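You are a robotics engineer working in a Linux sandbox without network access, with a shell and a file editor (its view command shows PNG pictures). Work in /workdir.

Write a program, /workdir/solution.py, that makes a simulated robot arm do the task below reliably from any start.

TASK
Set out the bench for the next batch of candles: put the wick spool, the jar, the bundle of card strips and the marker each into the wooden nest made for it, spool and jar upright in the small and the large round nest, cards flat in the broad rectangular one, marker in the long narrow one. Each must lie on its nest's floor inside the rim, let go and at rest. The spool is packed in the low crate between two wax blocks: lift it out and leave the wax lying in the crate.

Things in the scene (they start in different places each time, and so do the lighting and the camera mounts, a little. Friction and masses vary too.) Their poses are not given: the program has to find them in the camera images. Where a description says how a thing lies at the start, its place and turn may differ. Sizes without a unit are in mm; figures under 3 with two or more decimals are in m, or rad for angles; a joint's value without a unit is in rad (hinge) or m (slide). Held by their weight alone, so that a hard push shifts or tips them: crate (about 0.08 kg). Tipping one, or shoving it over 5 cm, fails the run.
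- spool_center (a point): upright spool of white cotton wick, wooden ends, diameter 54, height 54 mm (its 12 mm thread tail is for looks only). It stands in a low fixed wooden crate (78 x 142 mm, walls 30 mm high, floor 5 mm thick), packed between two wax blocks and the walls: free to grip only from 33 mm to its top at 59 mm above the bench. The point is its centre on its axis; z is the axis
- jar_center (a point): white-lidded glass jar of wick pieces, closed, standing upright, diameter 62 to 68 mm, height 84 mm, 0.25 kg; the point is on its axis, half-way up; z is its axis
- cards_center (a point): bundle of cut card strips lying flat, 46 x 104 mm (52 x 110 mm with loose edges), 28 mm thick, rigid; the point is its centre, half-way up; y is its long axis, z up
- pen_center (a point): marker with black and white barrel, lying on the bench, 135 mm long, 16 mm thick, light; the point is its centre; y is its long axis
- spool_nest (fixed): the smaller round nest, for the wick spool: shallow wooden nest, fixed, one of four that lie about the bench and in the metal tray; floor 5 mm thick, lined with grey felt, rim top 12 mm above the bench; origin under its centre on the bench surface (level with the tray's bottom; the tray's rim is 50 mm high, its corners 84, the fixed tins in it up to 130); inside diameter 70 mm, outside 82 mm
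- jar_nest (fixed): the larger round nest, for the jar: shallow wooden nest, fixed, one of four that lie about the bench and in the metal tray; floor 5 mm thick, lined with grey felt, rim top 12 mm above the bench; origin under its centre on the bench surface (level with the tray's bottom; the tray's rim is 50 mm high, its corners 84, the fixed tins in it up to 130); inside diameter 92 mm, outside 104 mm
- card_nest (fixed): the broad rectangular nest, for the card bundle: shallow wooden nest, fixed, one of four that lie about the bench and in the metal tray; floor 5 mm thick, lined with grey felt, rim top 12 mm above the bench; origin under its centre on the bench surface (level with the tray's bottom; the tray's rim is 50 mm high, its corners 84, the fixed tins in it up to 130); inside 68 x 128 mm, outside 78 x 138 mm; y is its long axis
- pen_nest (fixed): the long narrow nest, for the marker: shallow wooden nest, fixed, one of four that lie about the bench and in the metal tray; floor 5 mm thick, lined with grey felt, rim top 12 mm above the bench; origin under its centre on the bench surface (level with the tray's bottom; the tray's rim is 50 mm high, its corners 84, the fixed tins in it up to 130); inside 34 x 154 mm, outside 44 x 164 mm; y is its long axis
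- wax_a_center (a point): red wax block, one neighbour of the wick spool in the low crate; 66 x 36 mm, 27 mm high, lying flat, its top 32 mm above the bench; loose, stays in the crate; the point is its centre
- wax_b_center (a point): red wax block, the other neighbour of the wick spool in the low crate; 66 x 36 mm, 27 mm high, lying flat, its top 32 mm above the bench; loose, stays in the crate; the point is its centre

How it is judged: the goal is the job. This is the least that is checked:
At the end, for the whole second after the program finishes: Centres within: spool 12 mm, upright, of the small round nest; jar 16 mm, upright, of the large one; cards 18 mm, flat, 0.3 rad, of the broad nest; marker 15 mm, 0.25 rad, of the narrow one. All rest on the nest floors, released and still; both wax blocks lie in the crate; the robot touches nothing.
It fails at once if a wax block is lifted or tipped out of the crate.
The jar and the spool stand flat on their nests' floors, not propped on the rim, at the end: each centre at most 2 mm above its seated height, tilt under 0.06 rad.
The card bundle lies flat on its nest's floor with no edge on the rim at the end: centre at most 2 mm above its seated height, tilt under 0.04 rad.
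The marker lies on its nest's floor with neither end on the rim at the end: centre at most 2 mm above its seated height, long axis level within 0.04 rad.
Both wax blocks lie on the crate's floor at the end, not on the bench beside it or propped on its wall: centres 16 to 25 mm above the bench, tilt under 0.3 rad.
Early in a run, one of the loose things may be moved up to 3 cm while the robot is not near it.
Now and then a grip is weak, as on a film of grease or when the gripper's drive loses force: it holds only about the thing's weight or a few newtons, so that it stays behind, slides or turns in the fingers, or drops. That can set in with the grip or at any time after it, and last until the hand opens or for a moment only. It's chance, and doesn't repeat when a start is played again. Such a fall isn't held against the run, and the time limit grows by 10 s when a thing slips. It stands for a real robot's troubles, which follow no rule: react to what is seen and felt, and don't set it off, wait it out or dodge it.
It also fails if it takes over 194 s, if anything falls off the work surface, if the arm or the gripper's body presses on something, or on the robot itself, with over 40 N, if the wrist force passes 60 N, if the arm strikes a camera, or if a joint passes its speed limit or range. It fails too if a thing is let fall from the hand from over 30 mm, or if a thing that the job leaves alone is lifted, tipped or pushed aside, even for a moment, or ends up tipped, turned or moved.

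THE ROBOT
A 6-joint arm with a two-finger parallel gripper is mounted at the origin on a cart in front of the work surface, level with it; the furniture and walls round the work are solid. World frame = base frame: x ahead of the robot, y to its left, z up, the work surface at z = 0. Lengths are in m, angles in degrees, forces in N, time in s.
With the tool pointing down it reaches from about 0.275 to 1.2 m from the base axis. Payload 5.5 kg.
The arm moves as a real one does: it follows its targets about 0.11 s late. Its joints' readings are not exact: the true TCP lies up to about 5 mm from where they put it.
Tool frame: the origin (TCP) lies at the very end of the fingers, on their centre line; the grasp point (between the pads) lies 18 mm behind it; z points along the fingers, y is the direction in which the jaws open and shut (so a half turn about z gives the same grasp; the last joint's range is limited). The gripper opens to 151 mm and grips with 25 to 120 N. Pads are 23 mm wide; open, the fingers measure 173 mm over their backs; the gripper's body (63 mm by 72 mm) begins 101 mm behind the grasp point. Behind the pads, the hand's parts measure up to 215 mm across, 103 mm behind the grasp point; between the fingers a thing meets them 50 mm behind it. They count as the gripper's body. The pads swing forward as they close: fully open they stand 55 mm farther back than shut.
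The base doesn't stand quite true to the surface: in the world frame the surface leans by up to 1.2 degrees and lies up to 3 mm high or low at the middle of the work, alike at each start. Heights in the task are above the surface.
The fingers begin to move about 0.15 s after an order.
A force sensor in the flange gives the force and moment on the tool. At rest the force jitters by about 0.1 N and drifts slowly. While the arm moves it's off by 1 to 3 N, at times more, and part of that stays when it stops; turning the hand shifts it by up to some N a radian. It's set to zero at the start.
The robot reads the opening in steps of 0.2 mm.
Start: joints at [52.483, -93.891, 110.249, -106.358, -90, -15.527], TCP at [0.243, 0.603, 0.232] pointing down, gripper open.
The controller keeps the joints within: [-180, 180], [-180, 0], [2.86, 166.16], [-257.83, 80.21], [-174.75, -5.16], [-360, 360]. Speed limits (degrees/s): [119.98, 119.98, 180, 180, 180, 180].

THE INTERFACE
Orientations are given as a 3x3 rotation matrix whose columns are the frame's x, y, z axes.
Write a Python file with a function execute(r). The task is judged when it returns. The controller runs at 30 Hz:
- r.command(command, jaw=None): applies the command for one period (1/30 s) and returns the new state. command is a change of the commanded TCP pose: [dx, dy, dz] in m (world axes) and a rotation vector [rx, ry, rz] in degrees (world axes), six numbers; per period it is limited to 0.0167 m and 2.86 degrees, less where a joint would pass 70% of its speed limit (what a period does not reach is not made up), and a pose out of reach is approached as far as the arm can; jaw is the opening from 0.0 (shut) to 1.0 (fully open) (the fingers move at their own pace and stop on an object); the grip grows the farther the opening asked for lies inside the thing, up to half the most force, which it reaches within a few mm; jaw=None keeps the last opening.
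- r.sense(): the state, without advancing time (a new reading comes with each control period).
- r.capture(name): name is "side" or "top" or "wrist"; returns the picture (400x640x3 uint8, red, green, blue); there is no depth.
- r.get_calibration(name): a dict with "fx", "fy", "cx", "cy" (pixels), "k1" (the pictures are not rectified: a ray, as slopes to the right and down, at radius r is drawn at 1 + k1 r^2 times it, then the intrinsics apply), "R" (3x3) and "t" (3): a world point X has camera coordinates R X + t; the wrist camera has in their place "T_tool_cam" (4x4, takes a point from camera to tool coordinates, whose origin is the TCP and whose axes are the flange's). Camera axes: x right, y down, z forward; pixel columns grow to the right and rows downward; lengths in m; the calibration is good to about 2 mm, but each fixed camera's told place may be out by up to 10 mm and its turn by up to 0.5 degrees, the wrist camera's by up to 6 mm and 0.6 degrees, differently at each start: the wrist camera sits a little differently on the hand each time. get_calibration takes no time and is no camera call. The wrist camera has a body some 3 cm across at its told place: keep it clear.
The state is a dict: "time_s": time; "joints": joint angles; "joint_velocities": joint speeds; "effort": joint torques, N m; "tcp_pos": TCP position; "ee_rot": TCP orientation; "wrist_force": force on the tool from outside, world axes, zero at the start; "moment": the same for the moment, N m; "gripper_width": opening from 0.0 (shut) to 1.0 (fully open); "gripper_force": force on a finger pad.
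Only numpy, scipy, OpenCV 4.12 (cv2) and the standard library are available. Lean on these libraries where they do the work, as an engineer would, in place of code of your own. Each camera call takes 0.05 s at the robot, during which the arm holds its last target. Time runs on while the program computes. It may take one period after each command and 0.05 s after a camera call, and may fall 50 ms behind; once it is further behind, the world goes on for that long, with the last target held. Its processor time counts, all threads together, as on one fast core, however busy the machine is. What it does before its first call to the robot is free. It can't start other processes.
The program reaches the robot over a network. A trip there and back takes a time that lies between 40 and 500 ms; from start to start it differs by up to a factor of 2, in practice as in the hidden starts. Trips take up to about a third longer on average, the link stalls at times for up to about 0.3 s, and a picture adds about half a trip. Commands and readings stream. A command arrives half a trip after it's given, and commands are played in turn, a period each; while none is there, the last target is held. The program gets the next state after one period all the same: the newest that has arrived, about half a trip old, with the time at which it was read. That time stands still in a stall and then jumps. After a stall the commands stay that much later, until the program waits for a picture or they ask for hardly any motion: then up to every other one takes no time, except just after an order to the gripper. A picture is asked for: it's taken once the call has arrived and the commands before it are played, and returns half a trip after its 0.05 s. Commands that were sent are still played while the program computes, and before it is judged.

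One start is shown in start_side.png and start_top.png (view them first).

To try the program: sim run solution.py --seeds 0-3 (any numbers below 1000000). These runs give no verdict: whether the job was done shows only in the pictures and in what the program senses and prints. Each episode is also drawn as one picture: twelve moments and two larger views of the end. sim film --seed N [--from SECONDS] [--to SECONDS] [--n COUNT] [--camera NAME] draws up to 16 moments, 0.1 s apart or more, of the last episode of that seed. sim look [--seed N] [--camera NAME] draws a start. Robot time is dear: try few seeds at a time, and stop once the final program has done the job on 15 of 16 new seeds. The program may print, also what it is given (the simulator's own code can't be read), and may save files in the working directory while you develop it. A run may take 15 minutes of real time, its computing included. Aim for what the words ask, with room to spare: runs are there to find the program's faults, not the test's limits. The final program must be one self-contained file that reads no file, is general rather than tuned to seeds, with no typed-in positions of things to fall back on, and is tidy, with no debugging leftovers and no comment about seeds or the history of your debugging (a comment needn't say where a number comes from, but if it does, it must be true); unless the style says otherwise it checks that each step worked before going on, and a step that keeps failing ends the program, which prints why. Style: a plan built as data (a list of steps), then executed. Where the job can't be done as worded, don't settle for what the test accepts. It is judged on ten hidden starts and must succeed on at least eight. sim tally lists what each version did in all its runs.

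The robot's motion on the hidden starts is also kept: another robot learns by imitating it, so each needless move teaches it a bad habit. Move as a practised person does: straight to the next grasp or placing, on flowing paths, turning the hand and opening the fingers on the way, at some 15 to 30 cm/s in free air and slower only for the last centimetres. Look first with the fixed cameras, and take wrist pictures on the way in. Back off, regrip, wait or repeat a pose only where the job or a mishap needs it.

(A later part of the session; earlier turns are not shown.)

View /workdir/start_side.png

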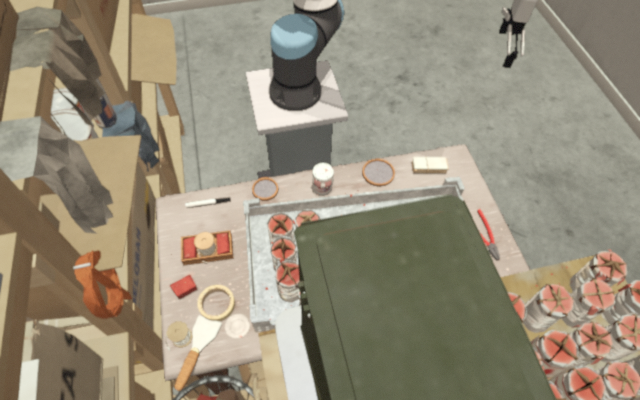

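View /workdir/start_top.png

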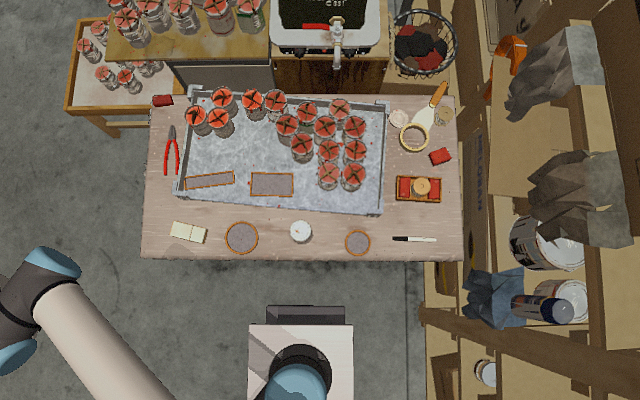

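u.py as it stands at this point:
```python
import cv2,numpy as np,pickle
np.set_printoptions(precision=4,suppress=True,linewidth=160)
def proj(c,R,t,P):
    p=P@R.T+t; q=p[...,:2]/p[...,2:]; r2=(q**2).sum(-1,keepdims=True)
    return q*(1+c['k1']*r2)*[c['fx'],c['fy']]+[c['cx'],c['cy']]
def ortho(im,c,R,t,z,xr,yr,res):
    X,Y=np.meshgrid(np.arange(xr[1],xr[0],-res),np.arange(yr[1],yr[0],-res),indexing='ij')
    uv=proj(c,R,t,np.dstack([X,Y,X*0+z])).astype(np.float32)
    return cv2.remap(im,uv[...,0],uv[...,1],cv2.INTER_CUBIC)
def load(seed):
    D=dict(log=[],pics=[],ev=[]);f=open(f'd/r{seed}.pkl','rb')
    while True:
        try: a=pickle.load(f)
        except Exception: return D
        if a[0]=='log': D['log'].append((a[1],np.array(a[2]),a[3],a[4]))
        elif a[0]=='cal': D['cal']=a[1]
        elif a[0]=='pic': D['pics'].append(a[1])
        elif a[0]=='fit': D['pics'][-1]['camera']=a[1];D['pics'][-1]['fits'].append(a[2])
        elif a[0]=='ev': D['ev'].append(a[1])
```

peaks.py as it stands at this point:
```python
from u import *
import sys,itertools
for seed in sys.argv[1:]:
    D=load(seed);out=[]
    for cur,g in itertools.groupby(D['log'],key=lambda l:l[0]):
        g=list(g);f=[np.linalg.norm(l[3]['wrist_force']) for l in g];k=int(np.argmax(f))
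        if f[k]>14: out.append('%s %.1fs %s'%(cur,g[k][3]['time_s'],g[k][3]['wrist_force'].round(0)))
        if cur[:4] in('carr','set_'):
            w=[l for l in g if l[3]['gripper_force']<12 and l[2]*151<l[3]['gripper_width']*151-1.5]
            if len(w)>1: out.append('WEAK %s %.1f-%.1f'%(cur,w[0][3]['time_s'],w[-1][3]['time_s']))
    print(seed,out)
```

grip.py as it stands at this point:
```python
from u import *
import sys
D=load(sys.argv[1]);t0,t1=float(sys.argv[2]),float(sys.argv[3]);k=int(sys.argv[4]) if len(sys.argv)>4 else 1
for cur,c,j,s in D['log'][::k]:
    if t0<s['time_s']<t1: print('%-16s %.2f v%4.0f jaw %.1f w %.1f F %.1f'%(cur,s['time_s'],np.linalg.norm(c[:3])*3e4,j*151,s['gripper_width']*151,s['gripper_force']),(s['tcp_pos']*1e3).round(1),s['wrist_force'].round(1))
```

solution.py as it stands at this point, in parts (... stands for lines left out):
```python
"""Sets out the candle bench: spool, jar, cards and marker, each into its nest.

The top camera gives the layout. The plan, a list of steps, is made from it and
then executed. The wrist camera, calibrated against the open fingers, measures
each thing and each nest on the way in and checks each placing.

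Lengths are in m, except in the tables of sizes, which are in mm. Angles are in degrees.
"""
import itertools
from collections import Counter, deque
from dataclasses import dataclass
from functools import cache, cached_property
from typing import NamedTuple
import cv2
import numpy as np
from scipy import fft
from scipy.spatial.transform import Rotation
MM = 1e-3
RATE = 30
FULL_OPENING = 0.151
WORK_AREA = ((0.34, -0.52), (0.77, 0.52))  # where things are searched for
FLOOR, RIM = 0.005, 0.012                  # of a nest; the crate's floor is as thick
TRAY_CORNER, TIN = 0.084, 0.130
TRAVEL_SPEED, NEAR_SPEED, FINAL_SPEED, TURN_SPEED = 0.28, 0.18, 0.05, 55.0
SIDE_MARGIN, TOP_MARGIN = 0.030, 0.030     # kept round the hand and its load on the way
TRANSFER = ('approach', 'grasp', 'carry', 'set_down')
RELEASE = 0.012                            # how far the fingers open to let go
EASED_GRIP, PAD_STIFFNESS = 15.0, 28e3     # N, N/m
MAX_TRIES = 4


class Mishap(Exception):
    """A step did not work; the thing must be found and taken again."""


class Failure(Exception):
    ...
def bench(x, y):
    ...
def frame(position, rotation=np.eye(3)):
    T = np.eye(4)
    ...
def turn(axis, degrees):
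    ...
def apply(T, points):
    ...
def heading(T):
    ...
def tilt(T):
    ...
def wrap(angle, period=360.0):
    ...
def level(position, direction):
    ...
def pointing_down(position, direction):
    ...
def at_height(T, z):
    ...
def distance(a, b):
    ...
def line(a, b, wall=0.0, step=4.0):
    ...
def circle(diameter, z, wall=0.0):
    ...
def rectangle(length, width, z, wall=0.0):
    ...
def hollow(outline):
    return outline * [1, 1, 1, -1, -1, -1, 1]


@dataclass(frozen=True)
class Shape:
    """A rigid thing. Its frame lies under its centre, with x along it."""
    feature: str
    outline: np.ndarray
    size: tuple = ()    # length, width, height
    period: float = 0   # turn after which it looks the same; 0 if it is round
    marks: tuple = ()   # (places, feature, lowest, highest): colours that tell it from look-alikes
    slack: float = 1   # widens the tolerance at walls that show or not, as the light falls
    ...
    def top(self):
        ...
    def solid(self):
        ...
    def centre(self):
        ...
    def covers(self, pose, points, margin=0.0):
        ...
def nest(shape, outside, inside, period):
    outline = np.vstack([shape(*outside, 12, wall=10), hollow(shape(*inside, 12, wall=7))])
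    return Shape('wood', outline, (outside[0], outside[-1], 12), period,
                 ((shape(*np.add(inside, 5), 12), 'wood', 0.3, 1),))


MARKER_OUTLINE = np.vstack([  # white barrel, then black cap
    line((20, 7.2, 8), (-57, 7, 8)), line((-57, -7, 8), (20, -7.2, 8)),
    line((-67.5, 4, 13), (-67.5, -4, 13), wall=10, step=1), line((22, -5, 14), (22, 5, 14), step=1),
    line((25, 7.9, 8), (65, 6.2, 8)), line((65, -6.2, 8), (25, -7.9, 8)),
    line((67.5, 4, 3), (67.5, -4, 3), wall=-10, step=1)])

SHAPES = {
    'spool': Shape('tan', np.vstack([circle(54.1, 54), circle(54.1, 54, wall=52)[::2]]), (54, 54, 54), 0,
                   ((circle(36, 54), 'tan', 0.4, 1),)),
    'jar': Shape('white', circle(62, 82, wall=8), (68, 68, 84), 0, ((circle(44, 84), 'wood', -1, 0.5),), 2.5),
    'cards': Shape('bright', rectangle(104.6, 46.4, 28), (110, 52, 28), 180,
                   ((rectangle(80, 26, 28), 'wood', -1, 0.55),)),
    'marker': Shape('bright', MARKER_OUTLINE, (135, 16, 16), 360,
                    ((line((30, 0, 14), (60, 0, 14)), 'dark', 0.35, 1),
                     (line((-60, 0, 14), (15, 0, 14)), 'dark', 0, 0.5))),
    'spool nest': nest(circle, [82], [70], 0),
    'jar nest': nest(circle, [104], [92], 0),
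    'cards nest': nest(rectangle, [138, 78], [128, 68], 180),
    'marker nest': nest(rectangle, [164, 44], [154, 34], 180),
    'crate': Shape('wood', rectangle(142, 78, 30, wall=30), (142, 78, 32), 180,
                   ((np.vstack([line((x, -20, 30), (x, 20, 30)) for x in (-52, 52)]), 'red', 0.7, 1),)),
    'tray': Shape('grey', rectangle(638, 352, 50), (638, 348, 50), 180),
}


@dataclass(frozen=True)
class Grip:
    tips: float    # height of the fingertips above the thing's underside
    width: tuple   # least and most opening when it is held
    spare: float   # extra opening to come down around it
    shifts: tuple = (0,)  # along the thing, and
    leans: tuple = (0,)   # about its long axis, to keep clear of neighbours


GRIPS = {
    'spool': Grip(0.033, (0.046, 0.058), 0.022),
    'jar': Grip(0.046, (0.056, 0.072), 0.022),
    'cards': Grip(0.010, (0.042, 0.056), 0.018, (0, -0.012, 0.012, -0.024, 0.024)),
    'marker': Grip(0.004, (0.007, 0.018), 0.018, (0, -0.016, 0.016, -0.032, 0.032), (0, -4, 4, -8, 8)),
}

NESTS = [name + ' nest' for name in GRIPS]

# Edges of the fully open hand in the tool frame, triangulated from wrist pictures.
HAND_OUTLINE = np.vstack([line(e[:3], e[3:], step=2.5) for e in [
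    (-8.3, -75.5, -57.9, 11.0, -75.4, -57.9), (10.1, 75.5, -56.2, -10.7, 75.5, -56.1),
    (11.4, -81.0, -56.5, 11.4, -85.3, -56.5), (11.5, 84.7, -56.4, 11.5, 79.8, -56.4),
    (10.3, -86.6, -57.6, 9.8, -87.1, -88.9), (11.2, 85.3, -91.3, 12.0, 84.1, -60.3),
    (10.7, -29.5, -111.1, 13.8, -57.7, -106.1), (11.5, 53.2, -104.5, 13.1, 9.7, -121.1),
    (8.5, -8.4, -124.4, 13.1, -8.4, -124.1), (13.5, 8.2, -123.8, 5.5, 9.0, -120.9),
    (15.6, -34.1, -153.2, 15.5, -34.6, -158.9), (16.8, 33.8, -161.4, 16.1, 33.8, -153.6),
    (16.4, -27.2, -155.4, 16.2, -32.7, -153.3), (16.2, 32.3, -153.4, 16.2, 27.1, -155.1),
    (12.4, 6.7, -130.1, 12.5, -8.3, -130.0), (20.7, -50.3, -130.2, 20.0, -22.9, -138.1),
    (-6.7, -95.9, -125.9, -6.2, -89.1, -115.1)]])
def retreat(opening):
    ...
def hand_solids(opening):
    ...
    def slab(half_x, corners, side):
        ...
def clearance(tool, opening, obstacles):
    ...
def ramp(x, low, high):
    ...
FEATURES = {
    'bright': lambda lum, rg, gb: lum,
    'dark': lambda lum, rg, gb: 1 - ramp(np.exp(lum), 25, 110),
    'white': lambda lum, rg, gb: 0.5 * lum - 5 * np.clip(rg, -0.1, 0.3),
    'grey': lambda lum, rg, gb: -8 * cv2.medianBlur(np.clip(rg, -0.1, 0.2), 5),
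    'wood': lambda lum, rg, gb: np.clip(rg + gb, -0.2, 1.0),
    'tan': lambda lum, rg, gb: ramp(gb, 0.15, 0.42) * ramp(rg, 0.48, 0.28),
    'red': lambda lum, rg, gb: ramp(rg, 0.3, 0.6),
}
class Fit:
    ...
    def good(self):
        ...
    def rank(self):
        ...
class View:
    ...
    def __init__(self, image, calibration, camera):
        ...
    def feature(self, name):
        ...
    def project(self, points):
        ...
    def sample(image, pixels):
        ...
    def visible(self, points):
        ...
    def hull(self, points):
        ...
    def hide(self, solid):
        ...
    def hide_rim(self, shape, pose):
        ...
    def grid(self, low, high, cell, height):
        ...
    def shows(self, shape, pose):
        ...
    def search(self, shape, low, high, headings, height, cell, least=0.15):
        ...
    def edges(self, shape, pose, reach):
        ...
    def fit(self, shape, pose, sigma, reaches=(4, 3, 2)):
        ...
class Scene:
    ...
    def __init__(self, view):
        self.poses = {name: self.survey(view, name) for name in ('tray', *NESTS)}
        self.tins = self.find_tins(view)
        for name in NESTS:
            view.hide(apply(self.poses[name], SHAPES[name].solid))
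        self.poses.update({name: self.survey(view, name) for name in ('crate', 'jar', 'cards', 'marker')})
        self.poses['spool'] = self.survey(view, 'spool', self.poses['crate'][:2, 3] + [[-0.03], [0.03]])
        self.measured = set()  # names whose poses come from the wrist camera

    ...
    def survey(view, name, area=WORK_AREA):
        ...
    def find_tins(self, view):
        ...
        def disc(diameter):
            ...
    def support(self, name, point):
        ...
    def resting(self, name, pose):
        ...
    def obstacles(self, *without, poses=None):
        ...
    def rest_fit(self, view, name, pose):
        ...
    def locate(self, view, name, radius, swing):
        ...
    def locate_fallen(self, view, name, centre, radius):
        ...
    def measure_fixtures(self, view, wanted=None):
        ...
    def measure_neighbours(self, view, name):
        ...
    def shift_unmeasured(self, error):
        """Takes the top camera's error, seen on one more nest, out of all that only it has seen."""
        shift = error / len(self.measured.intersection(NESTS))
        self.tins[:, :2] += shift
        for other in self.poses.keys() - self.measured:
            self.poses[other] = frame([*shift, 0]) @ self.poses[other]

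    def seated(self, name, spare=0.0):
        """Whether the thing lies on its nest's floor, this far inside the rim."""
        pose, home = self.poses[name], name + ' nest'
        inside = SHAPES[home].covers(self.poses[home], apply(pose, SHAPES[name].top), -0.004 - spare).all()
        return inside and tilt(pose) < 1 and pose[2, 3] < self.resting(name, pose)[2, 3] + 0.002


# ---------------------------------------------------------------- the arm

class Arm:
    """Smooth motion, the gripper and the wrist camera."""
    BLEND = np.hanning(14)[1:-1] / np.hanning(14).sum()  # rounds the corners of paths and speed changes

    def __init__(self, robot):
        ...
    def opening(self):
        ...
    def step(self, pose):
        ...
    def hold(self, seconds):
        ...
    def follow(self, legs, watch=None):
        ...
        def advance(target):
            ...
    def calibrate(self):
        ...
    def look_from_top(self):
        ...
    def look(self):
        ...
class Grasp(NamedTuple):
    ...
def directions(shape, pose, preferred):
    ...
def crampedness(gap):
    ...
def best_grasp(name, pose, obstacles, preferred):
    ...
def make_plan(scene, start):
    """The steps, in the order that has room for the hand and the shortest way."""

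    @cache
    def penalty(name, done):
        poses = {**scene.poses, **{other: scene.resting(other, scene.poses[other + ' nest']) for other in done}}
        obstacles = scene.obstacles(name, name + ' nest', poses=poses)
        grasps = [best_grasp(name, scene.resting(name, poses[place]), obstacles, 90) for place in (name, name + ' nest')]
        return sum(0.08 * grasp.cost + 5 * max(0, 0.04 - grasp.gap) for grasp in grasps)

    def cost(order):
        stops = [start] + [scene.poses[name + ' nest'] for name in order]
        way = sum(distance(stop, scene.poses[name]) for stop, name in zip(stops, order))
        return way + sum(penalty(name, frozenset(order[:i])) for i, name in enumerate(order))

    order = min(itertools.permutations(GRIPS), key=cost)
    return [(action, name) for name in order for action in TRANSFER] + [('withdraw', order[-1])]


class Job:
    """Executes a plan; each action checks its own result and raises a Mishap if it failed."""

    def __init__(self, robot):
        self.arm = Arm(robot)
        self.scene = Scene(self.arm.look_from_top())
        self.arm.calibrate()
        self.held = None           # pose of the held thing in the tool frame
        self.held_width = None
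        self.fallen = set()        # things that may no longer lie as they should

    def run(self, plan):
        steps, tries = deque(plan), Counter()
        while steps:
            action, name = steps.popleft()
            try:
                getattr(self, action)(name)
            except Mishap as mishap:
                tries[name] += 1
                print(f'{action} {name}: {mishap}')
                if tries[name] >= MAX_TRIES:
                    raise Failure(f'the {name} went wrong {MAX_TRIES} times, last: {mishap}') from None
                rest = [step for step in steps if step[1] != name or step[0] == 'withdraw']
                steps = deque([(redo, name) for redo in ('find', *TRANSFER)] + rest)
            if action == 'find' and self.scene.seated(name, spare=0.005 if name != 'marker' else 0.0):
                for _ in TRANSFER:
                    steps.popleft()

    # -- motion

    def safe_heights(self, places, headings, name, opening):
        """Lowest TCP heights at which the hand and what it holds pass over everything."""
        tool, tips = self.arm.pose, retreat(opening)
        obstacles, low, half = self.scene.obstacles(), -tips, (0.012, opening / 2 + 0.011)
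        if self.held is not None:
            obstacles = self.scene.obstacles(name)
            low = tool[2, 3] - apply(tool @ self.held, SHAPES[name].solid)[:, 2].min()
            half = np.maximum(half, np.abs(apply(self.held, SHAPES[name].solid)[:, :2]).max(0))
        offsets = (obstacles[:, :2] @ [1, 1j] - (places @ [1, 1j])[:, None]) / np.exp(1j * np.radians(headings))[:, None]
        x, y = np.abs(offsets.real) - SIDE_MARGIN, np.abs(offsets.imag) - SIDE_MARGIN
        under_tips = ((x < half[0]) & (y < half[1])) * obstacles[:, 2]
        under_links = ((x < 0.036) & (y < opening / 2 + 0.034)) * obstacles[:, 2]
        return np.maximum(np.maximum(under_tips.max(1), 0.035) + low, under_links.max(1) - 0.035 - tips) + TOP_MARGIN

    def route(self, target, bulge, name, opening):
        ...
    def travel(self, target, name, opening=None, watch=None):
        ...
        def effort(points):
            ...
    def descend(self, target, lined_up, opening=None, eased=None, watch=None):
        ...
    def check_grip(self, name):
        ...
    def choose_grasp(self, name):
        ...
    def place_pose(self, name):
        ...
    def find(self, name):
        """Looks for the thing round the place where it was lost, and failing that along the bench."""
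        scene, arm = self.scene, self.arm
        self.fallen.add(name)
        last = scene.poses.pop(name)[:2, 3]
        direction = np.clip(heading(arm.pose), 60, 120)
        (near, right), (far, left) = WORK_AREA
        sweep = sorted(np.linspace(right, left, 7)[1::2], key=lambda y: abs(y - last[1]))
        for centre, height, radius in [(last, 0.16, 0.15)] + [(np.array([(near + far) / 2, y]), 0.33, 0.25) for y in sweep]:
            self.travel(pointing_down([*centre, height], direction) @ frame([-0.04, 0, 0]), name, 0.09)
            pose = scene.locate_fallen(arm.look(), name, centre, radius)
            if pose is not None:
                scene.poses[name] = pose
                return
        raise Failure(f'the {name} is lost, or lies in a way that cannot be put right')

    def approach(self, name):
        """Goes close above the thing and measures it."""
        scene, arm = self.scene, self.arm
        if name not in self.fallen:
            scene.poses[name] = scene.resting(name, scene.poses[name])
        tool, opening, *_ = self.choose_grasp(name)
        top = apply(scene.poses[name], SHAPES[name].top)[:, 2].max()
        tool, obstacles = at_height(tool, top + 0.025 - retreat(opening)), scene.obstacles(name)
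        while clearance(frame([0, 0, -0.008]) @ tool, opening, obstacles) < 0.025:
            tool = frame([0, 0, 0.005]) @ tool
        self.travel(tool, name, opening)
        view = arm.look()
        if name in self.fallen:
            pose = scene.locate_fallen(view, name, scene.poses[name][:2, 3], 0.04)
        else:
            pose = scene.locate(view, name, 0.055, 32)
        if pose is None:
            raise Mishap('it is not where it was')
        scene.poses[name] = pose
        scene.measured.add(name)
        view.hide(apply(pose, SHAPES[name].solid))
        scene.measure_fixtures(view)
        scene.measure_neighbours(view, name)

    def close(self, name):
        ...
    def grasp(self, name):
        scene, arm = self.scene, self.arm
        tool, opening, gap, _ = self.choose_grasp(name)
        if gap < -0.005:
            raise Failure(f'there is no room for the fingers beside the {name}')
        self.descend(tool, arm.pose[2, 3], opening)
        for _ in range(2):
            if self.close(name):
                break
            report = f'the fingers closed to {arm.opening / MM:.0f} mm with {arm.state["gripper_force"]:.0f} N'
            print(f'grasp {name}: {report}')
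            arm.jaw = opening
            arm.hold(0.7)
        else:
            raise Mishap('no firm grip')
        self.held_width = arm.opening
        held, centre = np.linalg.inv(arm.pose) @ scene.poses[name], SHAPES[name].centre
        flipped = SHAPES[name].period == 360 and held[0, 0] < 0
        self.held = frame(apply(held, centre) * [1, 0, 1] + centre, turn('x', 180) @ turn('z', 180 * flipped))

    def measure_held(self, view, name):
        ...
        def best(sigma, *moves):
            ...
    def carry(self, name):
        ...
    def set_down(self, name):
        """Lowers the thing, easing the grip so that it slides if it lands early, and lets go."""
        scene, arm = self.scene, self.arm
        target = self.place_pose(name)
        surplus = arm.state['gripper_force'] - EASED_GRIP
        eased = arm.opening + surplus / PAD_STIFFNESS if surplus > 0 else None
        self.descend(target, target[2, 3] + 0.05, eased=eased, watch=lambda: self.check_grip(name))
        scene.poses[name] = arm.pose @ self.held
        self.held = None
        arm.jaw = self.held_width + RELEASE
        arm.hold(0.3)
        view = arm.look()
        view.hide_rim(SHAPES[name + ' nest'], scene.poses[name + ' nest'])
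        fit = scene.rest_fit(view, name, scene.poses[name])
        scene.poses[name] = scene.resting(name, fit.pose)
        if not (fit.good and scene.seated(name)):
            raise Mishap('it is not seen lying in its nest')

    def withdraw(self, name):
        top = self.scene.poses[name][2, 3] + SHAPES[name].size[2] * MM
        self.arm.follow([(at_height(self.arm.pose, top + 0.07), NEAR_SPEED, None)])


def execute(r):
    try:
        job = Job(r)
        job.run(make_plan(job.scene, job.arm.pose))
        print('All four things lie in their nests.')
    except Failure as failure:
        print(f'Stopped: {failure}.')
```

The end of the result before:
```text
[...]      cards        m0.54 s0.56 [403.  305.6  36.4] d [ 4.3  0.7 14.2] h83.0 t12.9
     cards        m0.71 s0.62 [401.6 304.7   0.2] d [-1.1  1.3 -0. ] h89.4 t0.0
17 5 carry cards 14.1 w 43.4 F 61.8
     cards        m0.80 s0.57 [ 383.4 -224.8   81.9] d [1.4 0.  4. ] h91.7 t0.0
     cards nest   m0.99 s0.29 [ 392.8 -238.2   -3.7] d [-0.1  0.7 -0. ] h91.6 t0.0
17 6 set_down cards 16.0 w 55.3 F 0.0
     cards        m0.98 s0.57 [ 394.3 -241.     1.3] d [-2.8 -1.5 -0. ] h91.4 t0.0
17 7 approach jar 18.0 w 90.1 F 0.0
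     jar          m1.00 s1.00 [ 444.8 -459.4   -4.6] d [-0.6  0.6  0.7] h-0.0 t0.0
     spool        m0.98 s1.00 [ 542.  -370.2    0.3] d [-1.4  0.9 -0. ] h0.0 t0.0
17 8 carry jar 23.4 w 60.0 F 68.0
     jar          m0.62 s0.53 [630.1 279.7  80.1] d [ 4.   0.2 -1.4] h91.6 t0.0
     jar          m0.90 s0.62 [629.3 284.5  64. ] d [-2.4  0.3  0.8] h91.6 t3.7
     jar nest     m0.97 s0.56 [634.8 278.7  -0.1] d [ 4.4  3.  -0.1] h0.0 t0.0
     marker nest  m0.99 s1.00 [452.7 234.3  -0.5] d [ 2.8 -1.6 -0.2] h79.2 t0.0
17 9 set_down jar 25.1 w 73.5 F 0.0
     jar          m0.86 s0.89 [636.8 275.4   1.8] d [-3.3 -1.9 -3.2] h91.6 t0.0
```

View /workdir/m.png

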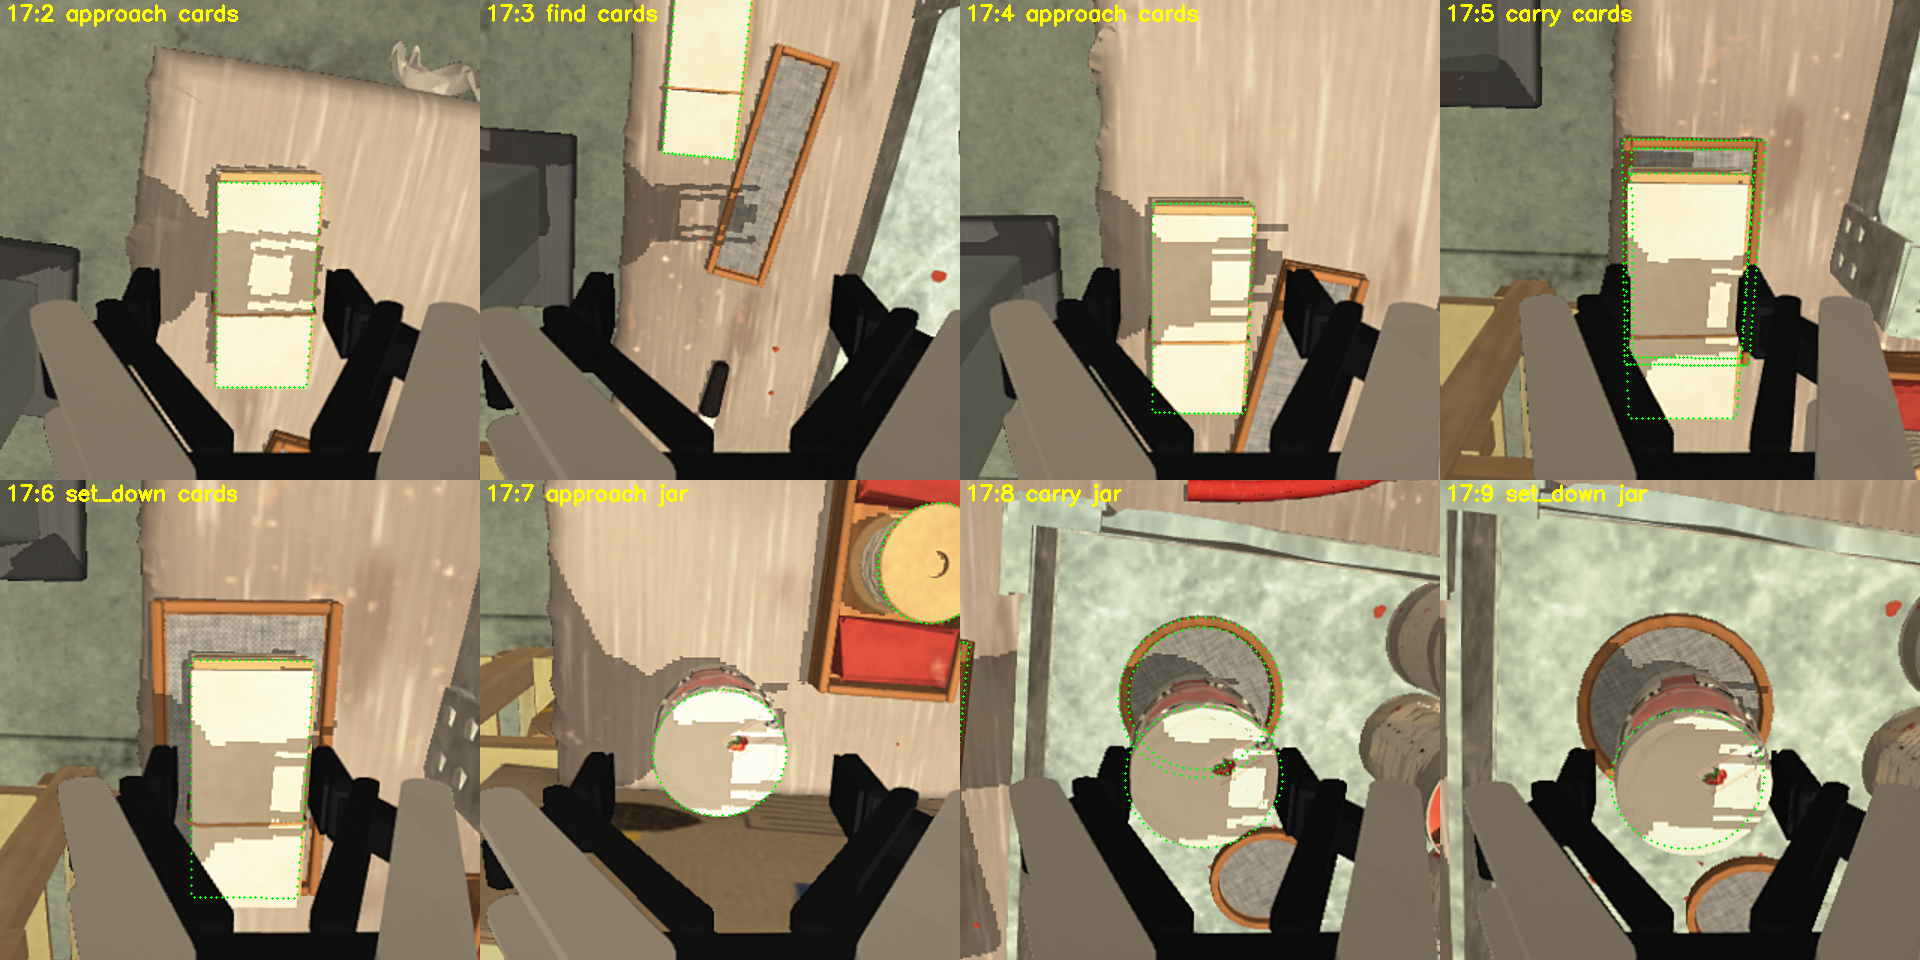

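```bash
cd /workdir && cat > t11.py <<'E'
from u import *
import itertools
for seed in [7,8,9,10,11,12,13,14,15,16,17,19]:
    D=load(seed);o=[]
    for cur,g in itertools.groupby(D['log'],key=lambda l:l[0]):
        g=list(g)
        if not cur.startswith('set_down'): continue
        J=[l[2]*151 for l in g];js=sorted(set(J));
        if len(js)<3: continue
        F0=g[0][3]['gripper_force'];w0=g[0][3]['gripper_width']*151
        E=[l[3] for l in g if abs(l[3]['gripper_width']*151-js[1])<.35]
        if not E: o.append(cur[9:12]+' ?');continue
        F=np.median([e['gripper_force'] for e in E]);w=np.median([e['gripper_width']*151 for e in E])
        o.append('%s F0 %.0f w0 %.1f d%.2f F %.1f k%.0f'%(cur[9:12],F0,w0,js[1]-w0,F,(F0-F)/(js[1]-w0)))
    print(seed,' | '.join(sorted(o)))
E
python3 t11.py
```

```text
7 car F0 62 w0 43.8 d1.67 F 13.8 k29 | jar F0 65 w0 62.6 d1.79 F 21.4 k24 | mar F0 63 w0 7.3 d1.70 F 47.4 k9 | spo F0 63 w0 51.3 d1.70 F 19.0 k26
8 car F0 62 w0 43.8 d1.67 F 13.8 k29 | jar F0 65 w0 62.0 d1.78 F 23.1 k23 | mar F0 62 w0 9.1 d1.69 F 45.4 k10 | spo F0 63 w0 51.3 d1.70 F 19.0 k26
9 car F0 62 w0 43.8 d1.67 F 13.8 k29 | jar F0 65 w0 61.7 d1.78 F 18.9 k26 | mar F0 62 w0 9.5 d1.69 F 46.0 k10 | spo F0 63 w0 51.3 d1.70 F 18.9 k26
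10 car F0 18 w0 45.4 d0.10 F 17.7 k0 | jar F0 65 w0 62.2 d1.79 F 25.6 k22 | mar F0 62 w0 9.1 d1.69 F 45.4 k10 | spo F0 63 w0 51.3 d1.70 F 18.9 k26
11 car F0 62 w0 43.8 d1.67 F 13.8 k29 | jar F0 65 w0 61.7 d1.78 F 13.1 k29 | mar F0 62 w0 9.1 d1.69 F 45.4 k10 | spo F0 63 w0 51.3 d1.70 F 19.0 k26
12 car F0 62 w0 43.8 d1.67 F 13.9 k29 | jar F0 65 w0 62.0 d1.78 F 20.7 k25 | mar F0 62 w0 9.1 d1.69 F 45.4 k10 | spo F0 63 w0 51.3 d1.70 F 18.9 k26
13 car F0 62 w0 43.8 d1.67 F 13.8 k29 | jar F0 65 w0 62.4 d1.79 F 22.5 k24 | mar F0 66 w0 7.5 d1.81 F 48.1 k10 | spo F0 63 w0 51.3 d1.70 F 19.0 k26
14 car F0 62 w0 43.8 d1.67 F 14.0 k29 | jar F0 65 w0 62.6 d1.79 F 21.4 k24 | mar F0 62 w0 9.1 d1.69 F 45.5 k10 | spo F0 63 w0 51.3 d1.70 F 18.9 k26
15 
16 
17 car F0 62 w0 43.4 d1.67 F 22.5 k24 | jar F0 68 w0 60.0 d1.89 F 23.6 k23 | mar F0 65 w0 8.6 d1.78 F 48.3 k9 | spo F0 63 w0 51.3 d1.70 F 18.9 k26
19 car F0 62 w0 43.8 d1.67 F 13.8 k29 | jar F0 65 w0 61.7 d1.77 F 12.6 k29 | mar F0 65 w0 8.6 d1.78 F 48.5 k9 | spo F0 63 w0 51.3 d1.70 F 19.0 k26
```

```bash
cd /workdir && python3 peaks.py 19; python3 grip.py 19 36 46 3 | cut -c1-100
```

```text
19 ['grasp marker 4.8s [-7. -5. 26.]', 'carry marker 5.0s [-3. -2. 14.]', 'WEAK carry marker 5.8-6.0', 'grasp cards 11.7s [ 1.  2. 15.]', 'WEAK carry cards 12.3-12.6', 'grasp cards 17.0s [-12.   7.  35.]', 'WEAK carry spool 25.6-25.9', 'grasp jar 36.9s [-4.  8. 36.]', 'WEAK carry jar 37.4-37.7', 'grasp jar 41.8s [-7. 11. 43.]', 'WEAK carry jar 42.1-42.6', 'grasp jar 46.7s [-8. 12. 43.]']
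grasp jar        36.09 v  46 jaw 90.0 w 90.1 F 0.0 [ 395.8 -372.9   63.9] [-0.4  0.8 -1. ]
grasp jar        36.19 v  22 jaw 90.0 w 90.1 F 0.0 [ 395.7 -372.5   50.3] [-0.1  0.4 -1. ]
grasp jar        36.29 v   4 jaw 90.0 w 90.1 F 0.0 [ 395.6 -372.4   41.4] [-0.  -0.2 -0.8]
grasp jar        36.39 v   0 jaw 51.0 w 90.1 F 0.0 [ 395.7 -372.4   36.5] [-0.3  0.4 -0.6]
grasp jar        36.49 v   0 jaw 51.0 w 90.1 F 0.0 [ 395.7 -372.5   34.1] [-0.3  0.1 -0.5]
grasp jar        36.58 v   0 jaw 51.0 w 90.1 F 0.0 [ 395.7 -372.5   33.5] [-0.1 -0.  -0.3]
grasp jar        36.68 v   0 jaw 51.0 w 89.4 F 0.0 [ 395.8 -372.6   33.4] [-0.1  0.  -0.2]
grasp jar        36.79 v   0 jaw 51.0 w 73.0 F 0.0 [ 395.8 -372.6   33.4] [-0.1 -0.  -0.4]
grasp jar        36.88 v   0 jaw 51.0 w 62.2 F 63.6 [ 396.3 -373.6   34.3] [0.1 0.2 9.2]
carry jar        36.99 v  11 jaw 51.0 w 62.2 F 63.8 [ 396.3 -373.5   34.3] [ 0.2  0.6 11.4]
carry jar        37.09 v  62 jaw 66.7 w 61.7 F 64.7 [ 396.2 -373.3   34.1] [0.6 0.2 8.1]
carry jar        37.19 v 163 jaw 66.7 w 61.7 F 64.3 [ 396.1 -373.2   34.1] [ 0.8 -0.8  3.2]
carry jar        37.29 v 240 jaw 51.0 w 61.7 F 64.6 [ 395.7 -372.4   35.1] [-0.2  0.  -3. ]
carry jar        37.39 v 236 jaw 51.0 w 66.6 F 0.0 [ 395.5 -372.2   41.9] [ 0.5  0.3 -2.1]
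carry jar        37.49 v 252 jaw 51.0 w 66.6 F 0.0 [ 395.5 -372.1   57.7] [ 0.4 -0.  -2.3]
carry jar        37.59 v 279 jaw 51.0 w 65.3 F 0.0 [ 395.8 -370.    80.2] [ 1.7 -1.7 -1.5]
carry jar        37.69 v 277 jaw 51.0 w 51.6 F 0.0 [ 396.2 -360.2  101.1] [-0.6 -1.3  0.6]
carry jar        37.78 v 219 jaw 51.0 w 50.9 F 0.0 [ 396.8 -342.3  115. ] [-1.6 -1.1  0.3]
carry jar        37.88 v  96 jaw 51.0 w 50.9 F 0.0 [ 397.7 -317.7  126.9] [-0.6 -0.1 -1.1]
carry jar        37.99 v  12 jaw 51.0 w 50.9 F 0.0 [ 399.3 -291.   138.4] [-0.4  0.1 -0.5]
find jar         38.09 v   2 jaw 51.0 w 50.9 F 0.0 [ 400.8 -271.8  146.3] [0.1 2.6 0.5]
find jar         38.19 v  60 jaw 51.0 w 50.9 F 0.0 [ 401.6 -262.2  149.9] [0.  1.4 0.4]
find jar         38.29 v 182 jaw 51.0 w 50.9 F 0.0 [ 401.8 -259.7  150.7] [-0.3  0.8 -0.5]
find jar         38.39 v 268 jaw 90.0 w 50.9 F 0.0 [ 401.6 -260.4  150.8] [ 0.2  1.  -0.7]
find jar         38.48 v 280 jaw 90.0 w 50.9 F 0.0 [ 400.9 -266.3  151.1] [-0.   2.5 -0.4]
find jar         38.59 v 279 jaw 90.0 w 50.9 F 0.0 [ 399.  -284.7  152.4] [-0.1  1.6  0.5]
find jar         38.69 v 236 jaw 90.0 w 62.6 F 0.0 [ 396.3 -309.9  154.1] [-0.4  1.4 -2.3]
find jar         38.79 v 121 jaw 90.0 w 78.8 F 0.0 [ 393.2 -337.4  155.9] [-0.1 -0.2  0.5]
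find jar         38.89 v  22 jaw 90.0 w 89.8 F 0.0 [ 390.1 -364.5  157.6] [-0.6 -0.2 -0.5]
find jar         38.99 v   0 jaw 90.0 w 90.1 F 0.0 [ 387.6 -386.9  159. ] [-1.6 -2.  -0.4]
approach jar     39.43 v   2 jaw 90.0 w 90.1 F 0.0 [ 385.6 -403.2  160. ] [ 0.1  0.3 -0.1]
approach jar     39.53 v  60 jaw 90.0 w 90.1 F 0.0 [ 385.6 -403.2  160. ] [ 0.1  0.2 -0. ]
approach jar     39.63 v 182 jaw 90.0 w 90.1 F 0.0 [ 385.6 -403.2  160. ] [-0.   0.1 -0.1]
approach jar     39.73 v 259 jaw 90.0 w 90.1 F 0.0 [ 385.8 -402.8  159.1] [-0.3 -0.1  0.9]
approach jar     39.83 v 195 jaw 90.0 w 90.1 F 0.0 [ 386.9 -400.   153.1] [-0.5 -0.5  2.1]
approach jar     39.93 v  73 jaw 90.0 w 90.1 F 0.0 [ 389.3 -392.5  137.6] [ 0.7 -0.4  1.1]
approach jar     40.03 v   6 jaw 90.0 w 90.1 F 0.0 [ 392.2 -382.1  116.2] [-0.7  1.8 -1.6]
approach jar     40.13 v   0 jaw 90.0 w 90.1 F 0.0 [ 394.1 -374.2   99.1] [ 0.7  0.9 -1.8]
grasp jar        40.52 v   8 jaw 90.0 w 90.1 F 0.0 [ 395.3 -370.9   89.9] [0.1 0.2 0.1]
grasp jar        40.62 v  62 jaw 90.0 w 90.1 F 0.0 [ 395.3 -370.9   89.9] [0.  0.1 0. ]
grasp jar        40.72 v 140 jaw 90.0 w 90.1 F 0.0 [ 395.4 -370.9   89.9] [0.1 0.1 0.1]
grasp jar        40.83 v 156 jaw 90.0 w 90.1 F 0.0 [ 395.6 -370.9   88.2] [0.2 0.6 0.2]
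grasp jar        40.92 v 104 jaw 90.0 w 90.1 F 0.0 [ 395.9 -370.8   82.7] [0.8 0.7 1.3]
grasp jar        41.02 v  56 jaw 90.0 w 90.1 F 0.0 [ 396.1 -370.4   68.9] [-0.2 -0.   0.6]
grasp jar        41.12 v  30 jaw 90.0 w 90.1 F 0.0 [ 396.  -370.    54.3] [-1.2  0.9 -0.7]
grasp jar        41.23 v   9 jaw 90.0 w 90.1 F 0.0 [ 395.9 -369.8   43.8] [-0.6  0.5 -1.1]
grasp jar        41.31 v   0 jaw 90.0 w 90.1 F 0.0 [ 395.9 -369.8   38.6] [-0.3  0.3 -0.8]
grasp jar        41.42 v   0 jaw 51.0 w 90.1 F 0.0 [ 395.9 -369.8   34.7] [-0.1 -0.2 -0.5]
grasp jar        41.52 v   0 jaw 51.0 w 90.1 F 0.0 [ 396.  -369.9   33.6] [-0.1  0.1 -0. ]
grasp jar        41.62 v   0 jaw 51.0 w 90.1 F 0.0 [ 396.  -369.9   33.4] [-0.1  0.3  0.2]
grasp jar        41.73 v   0 jaw 51.0 w 78.3 F 0.0 [ 396.  -370.    33.4] [-0.2  0.3 -0.3]
grasp jar        41.83 v   0 jaw 51.0 w 62.8 F 32.3 [ 396.  -370.    33.5] [-7.4 10.9 42.6]
carry jar        41.92 v   4 jaw 51.0 w 61.7 F 65.2 [ 396.4 -370.7   34.1] [ 0.3 -0.7  7.6]
carry jar        42.02 v  39 jaw 51.0 w 61.7 F 64.5 [ 396.3 -370.6   34. ] [ 0.4 -0.3  6. ]
carry jar        42.12 v 127 jaw 51.0 w 63.7 F 8.8 [ 396.1 -370.1   33.6] [-0.1 -0.1  0.2]
carry jar        42.23 v 223 jaw 51.0 w 63.7 F 7.6 [ 395.9 -369.8   34.3] [ 0.1 -0.1 -1.5]
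carry jar        42.33 v 242 jaw 51.0 w 63.7 F 7.1 [ 395.8 -369.6   38.8] [ 0.   0.3 -1.9]
carry jar        42.42 v 241 jaw 51.0 w 63.1 F 2.6 [ 395.8 -369.5   51.5] [ 0.1  0.3 -2.1]
carry jar        42.52 v 274 jaw 51.0 w 62.4 F 6.4 [ 395.9 -368.8   70.5] [ 0.8 -0.4 -1.4]
carry jar        42.62 v 268 jaw 51.0 w 51.1 F 0.0 [ 396.3 -362.9   93. ] [-0.5 -1.   1.1]
carry jar        42.72 v 182 jaw 51.0 w 50.9 F 0.0 [ 396.8 -346.9  110.5] [-1.4 -1.8  1.2]
carry jar        42.83 v  60 jaw 51.0 w 50.9 F 0.0 [ 397.7 -321.5  124.1] [-0.7 -0.  -1.2]
carry jar        42.92 v   2 jaw 51.0 w 50.9 F 0.0 [ 398.8 -299.9  133.7] [-0.3  1.3  0.8]
find jar         43.02 v  12 jaw 51.0 w 50.9 F 0.0 [ 400.  -282.1  141.6] [1.  1.9 0. ]
find jar         43.12 v  98 jaw 51.0 w 50.9 F 0.0 [ 400.5 -275.6  144.5] [-0.3  0.6  0.1]
find jar         43.23 v 220 jaw 90.0 w 50.9 F 0.0 [ 400.5 -274.3  145. ] [-0.1  0.5 -0.2]
find jar         43.32 v 278 jaw 90.0 w 50.9 F 0.0 [ 400.2 -276.   145.1] [-0.3  1.7 -0.1]
find jar         43.42 v 280 jaw 90.0 w 50.9 F 0.0 [ 399.  -286.5  146.3] [-0.8  3.1  0.2]
find jar         43.52 v 255 jaw 90.0 w 52.4 F 0.0 [ 396.9 -307.1  148.7] [-0.2  0.9  0. ]
find jar         43.62 v 153 jaw 90.0 w 67.9 F 0.0 [ 394.1 -333.5  151.8] [-1.4  1.2  0. ]
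find jar         43.73 v  40 jaw 90.0 w 84.1 F 0.0 [ 391.2 -360.8  154.9] [-1.4 -0.7  0.4]
find jar         43.83 v   1 jaw 90.0 w 90.1 F 0.0 [ 388.5 -384.9  157.7] [-0.2 -1.5  0.7]
find jar         43.92 v   0 jaw 90.0 w 90.1 F 0.0 [ 386.7 -399.9  159.3] [-1.2 -1.4 -0.7]
approach jar     44.37 v  31 jaw 90.0 w 90.1 F 0.0 [ 386. -406.  160.] [-0.1  0.5 -0.3]
approach jar     44.48 v 140 jaw 90.0 w 90.1 F 0.0 [ 386. -406.  160.] [-0.2  0.4 -0.2]
approach jar     44.58 v 248 jaw 90.0 w 90.1 F 0.0 [ 386.1 -405.8  159.6] [-0.4  0.2  0.5]
approach jar     44.67 v 233 jaw 90.0 w 90.1 F 0.0 [ 386.8 -403.8  155.5] [-0.4 -0.4  2.3]
approach jar     44.77 v 117 jaw 90.0 w 90.1 F 0.0 [ 388.8 -397.   142.6] [-0.7 -1.4  2. ]
approach jar     44.87 v  21 jaw 90.0 w 90.1 F 0.0 [ 391.2 -387.   123.8] [ 0.8 -0.4  0. ]
approach jar     44.98 v   0 jaw 90.0 w 90.1 F 0.0 [ 393.5 -376.3  103.1] [ 0.4  1.2 -1.4]
grasp jar        45.35 v   2 jaw 90.0 w 90.1 F 0.0 [ 395.  -370.8   89.9] [ 0.2  0.3 -0. ]
grasp jar        45.47 v  38 jaw 90.0 w 90.1 F 0.0 [ 395.  -370.8   89.9] [-0.   0.5 -0. ]
grasp jar        45.57 v 117 jaw 90.0 w 90.1 F 0.0 [ 395.  -370.8   89.9] [-0.1  0.3  0.2]
grasp jar        45.67 v 162 jaw 90.0 w 90.1 F 0.0 [ 395.1 -370.8   89.2] [-0.2  0.4  0.3]
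grasp jar        45.75 v 123 jaw 90.0 w 90.1 F 0.0 [ 395.3 -370.8   86.1] [0.  0.2 1.6]
grasp jar        45.87 v  69 jaw 90.0 w 90.1 F 0.0 [ 395.6 -370.5   73.8] [0.  0.3 0.7]
grasp jar        45.97 v  37 jaw 90.0 w 90.1 F 0.0 [ 395.6 -370.1   58.9] [-0.   0.1 -1.4]
```

```bash
cd /workdir && cp solution.py d/old/sol_v13.py && python3 - <<'E'
exec(open('ed.py').read())
rep("EASED_GRIP, PAD_STIFFNESS = 15.0, 28e3     # N, N/m\n","EASED_GRIP = 10.0                          # N, for the last centimetre down\n")
between("    tips: float    #","NESTS = [",'''    tips: float           # height of the fingertips above the thing's underside
    width: tuple          # least and most opening when it is held
    spare: float          # extra opening to come down around it
    stiffness: float      # of the pads on it, N/m
    shifts: tuple = (0,)  # along the thing, and
    leans: tuple = (0,)   # about its long axis, to keep clear of neighbours


GRIPS = {
    'spool': Grip(0.033, (0.046, 0.058), 0.022, 26e3),
    'jar': Grip(0.046, (0.056, 0.072), 0.022, 27e3),
    'cards': Grip(0.010, (0.042, 0.056), 0.018, 28e3, (0, -0.012, 0.012, -0.024, 0.024)),
    'marker': Grip(0.004, (0.007, 0.018), 0.018, 12e3, (0, -0.016, 0.016, -0.032, 0.032), (0, -4, 4, -8, 8)),
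}

''')
rep("surplus / PAD_STIFFNESS","surplus / GRIPS[name].stiffness")
rep("""        self.poses['spool'] = self.survey(view, 'spool', self.poses['crate'][:2, 3] + [[-0.03], [0.03]])
""","""        in_crate = self.poses['crate'][:2, 3] + [[-0.03], [0.03]]
        self.poses['spool'] = self.resting('spool', self.survey(view, 'spool', in_crate))
""")
between("    def seated(self","# ---------------------------------------------------------------- the arm",'''    def lies_flat(self, name):
        pose = self.poses[name]
        return tilt(pose) < 1 and pose[2, 3] < self.resting(name, pose)[2, 3] + 0.002

    def seated(self, name, spare=0.0):
        """Whether the thing lies on its nest's floor, this far inside the rim."""
        home, top = name + ' nest', apply(self.poses[name], SHAPES[name].top)
        return self.lies_flat(name) and SHAPES[home].covers(self.poses[home], top, -0.004 - spare).all()


''')
rep("        self.fallen = set()        # things that may no longer lie as they should\n","")
rep("        self.held = None           # pose","        self.held = None  # pose")
rep("        self.fallen.add(name)\n","")
rep("""        if name not in self.fallen:
            scene.poses[name] = scene.resting(name, scene.poses[name])
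""","")
rep("""        if name in self.fallen:
            pose = scene.locate_fallen(view, name, scene.poses[name][:2, 3], 0.04)
        else:
            pose = scene.locate(view, name, 0.055, 32)
""","""        if scene.lies_flat(name):
            pose = scene.locate(view, name, 0.055, 32)
        else:
            pose = scene.locate_fallen(view, name, scene.poses[name][:2, 3], 0.04)
""")
between("                rest = [step for step in steps","    # -- motion",'''                rest = [step for step in steps if step[1] != name or step[0] == 'withdraw']
                steps = deque([(redo, name) for redo in ('find', *TRANSFER)] + rest)
                continue
            if action == 'find' and self.scene.seated(name, GRIPS[name].leeway):
                steps = deque(step for step in steps if step[1] != name or step[0] == 'withdraw')

''')
rep("GRIPS[name].leeway","spare=0.0 if name == 'marker' else 0.005")
rep("""                rest = [step for step in steps if step[1] != name or step[0] == 'withdraw']
                steps = deque([(redo, name) for redo in ('find', *TRANSFER)] + rest)
                continue
""","""                steps = deque([(redo, name) for redo in ('find', *TRANSFER)] + without_transfer(steps, name))
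""")
rep("deque(step for step in steps if step[1] != name or step[0] == 'withdraw')","deque(without_transfer(steps, name))")
rep("class Job:",'''def without_transfer(steps, name):
    return [(action, other) for action, other in steps if other != name or action not in TRANSFER]


class Job:''')
rep("""            report = f'the fingers closed to {arm.opening / MM:.0f} mm with {arm.state["gripper_force"]:.0f} N'
            print(f'grasp {name}: {report}')
""","""            print(f'grasp {name}: closed to {arm.opening / MM:.0f} mm with {arm.state["gripper_force"]:.0f} N')
""")
rep("""        grasps = [best_grasp(name, scene.resting(name, poses[place]), obstacles, 90) for place in (name, name + ' nest')]
""","""        grasps = [best_grasp(name, scene.resting(name, poses[at]), obstacles, 90) for at in (name, name + ' nest')]
""")
rep("""        offsets = (obstacles[:, :2] @ [1, 1j] - (places @ [1, 1j])[:, None]) / np.exp(1j * np.radians(headings))[:, None]
""","""        offsets = obstacles[:, :2] @ [1, 1j] - (places @ [1, 1j])[:, None]
        offsets /= np.exp(1j * np.radians(headings))[:, None]
""")
rep("""        for centre, height, radius in [(last, 0.16, 0.15)] + [(np.array([(near + far) / 2, y]), 0.33, 0.25) for y in sweep]:
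""","""        looks = [(last, 0.16, 0.15)] + [(np.array([(near + far) / 2, y]), 0.33, 0.25) for y in sweep]
        for centre, height, radius in looks:
""")
rep("    slack: float = 1   # widens","    slack: float = 1    # widens")
rep("Lengths are in m, except in the tables of sizes, which are in mm.","Lengths are in m, except those of shapes and outlines, which are given in mm.")
save()
E
awk 'length>120{print FILENAME": "FNR}' solution.py; python3 -m pyflakes solution.py 2>&1|head; python3 t9.py | grep -v "ty0" | head; sed -n '/^class Job/,/-- motion/p' solution.py
```

```text
class Job:
    """Executes a plan; each action checks its own result and raises a Mishap if it failed."""

    def __init__(self, robot):
        self.arm = Arm(robot)
        self.scene = Scene(self.arm.look_from_top())
        self.arm.calibrate()
        self.held = None  # pose of the held thing in the tool frame
        self.held_width = None

    def run(self, plan):
        steps, tries = deque(plan), Counter()
        while steps:
            action, name = steps.popleft()
            try:
                getattr(self, action)(name)
            except Mishap as mishap:
                tries[name] += 1
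                print(f'{action} {name}: {mishap}')
                if tries[name] >= MAX_TRIES:
                    raise Failure(f'the {name} went wrong {MAX_TRIES} times, last: {mishap}') from None
                steps = deque([(redo, name) for redo in ('find', *TRANSFER)] + without_transfer(steps, name))
            if action == 'find' and self.scene.seated(name, spare=0.0 if name == 'marker' else 0.005):
                steps = deque(without_transfer(steps, name))

    # -- motion
```

```bash
cd /workdir && python3 - <<'E'
exec(open('ed.py').read())
between("    def withdraw(self","def execute",'''    def withdraw(self, name):
        arm, top = self.arm, self.scene.poses[name][2, 3] + SHAPES[name].size[2] * MM
        arm.follow([(at_height(arm.pose, max(arm.pose[2, 3], top + 0.07)), NEAR_SPEED, None)])


''')
save()
E
md5sum solution.py; sim run solution.py --seeds 200-203
```

```text
956514c54e10c5624675b8869a7103d6  solution.py
seed 200: ran (36.87 s, 0.75 s of it while the program computed)
  peaks (forces smoothed over 0.04 s; joint_speed as a share of its limit): {'wrist_N': 19.77, 'joint_speed': 0.34}
  printed:
    All four things lie in their nests.
seed 201: ran (36.64 s, 0.42 s of it while the program computed)
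  peaks (forces smoothed over 0.04 s; joint_speed as a share of its limit): {'wrist_N': 17.76, 'joint_speed': 0.3}
  printed:
    All four things lie in their nests.
seed 202: ran (8.28 s, 0.63 s of it while the program computed)
  peaks (forces smoothed over 0.04 s; joint_speed as a share of its limit): {'wrist_N': 17.12, 'joint_speed': 0.26}
  printed:
    Stopped: the wrist camera does not see the marker nest.
seed 203: ran (35.28 s, 0.6 s of it while the program computed)
  peaks (forces smoothed over 0.04 s; joint_speed as a share of its limit): {'wrist_N': 19.65, 'joint_speed': 0.33}
  printed:
    All four things lie in their nests.
seed 200 drawn, picture: /workdir/pics/film_57_200.png
seed 201 drawn, picture: /workdir/pics/film_57_201.png
seed 202 drawn, picture: /workdir/pics/film_57_202.png
seed 203 drawn, picture: /workdir/pics/film_57_203.png
4 run
```

View /workdir/pics/film_57_202.png

```bash
cd /workdir && md5sum solution.py; sim tally | tail -4
```

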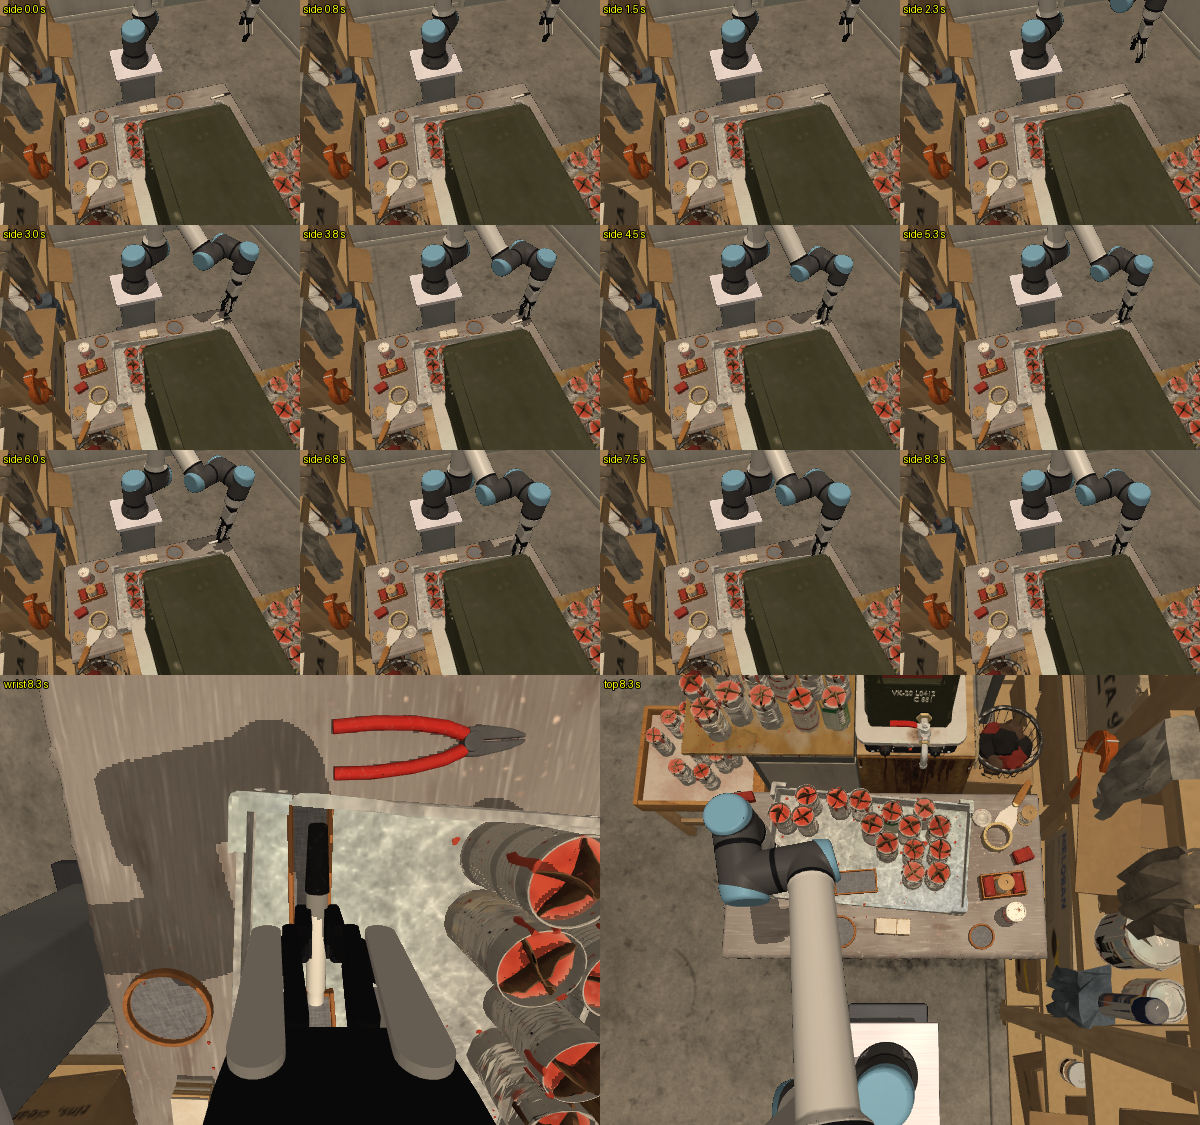

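```text
956514c54e10c5624675b8869a7103d6  solution.py
version 11, dev.py: 8 runs, on seeds 7-14; peak wrist force 22 N, highest fall 2 mm, largest shift of a thing to be left alone 0 mm
version 12, dev.py: 2 runs, on seeds 15-16; peak wrist force 18 N, highest fall 57 mm, largest shift of a thing to be left alone 0 mm
version 13, dev.py: 3 runs, on seeds 17-19; peak wrist force 52 N, highest fall 74 mm, largest shift of a thing to be left alone 0 mm
version 14, solution.py as it stands: 4 runs, on seeds 200-203; peak wrist force 20 N, highest fall 2 mm, largest shift of a thing to be left alone 0 mm
```

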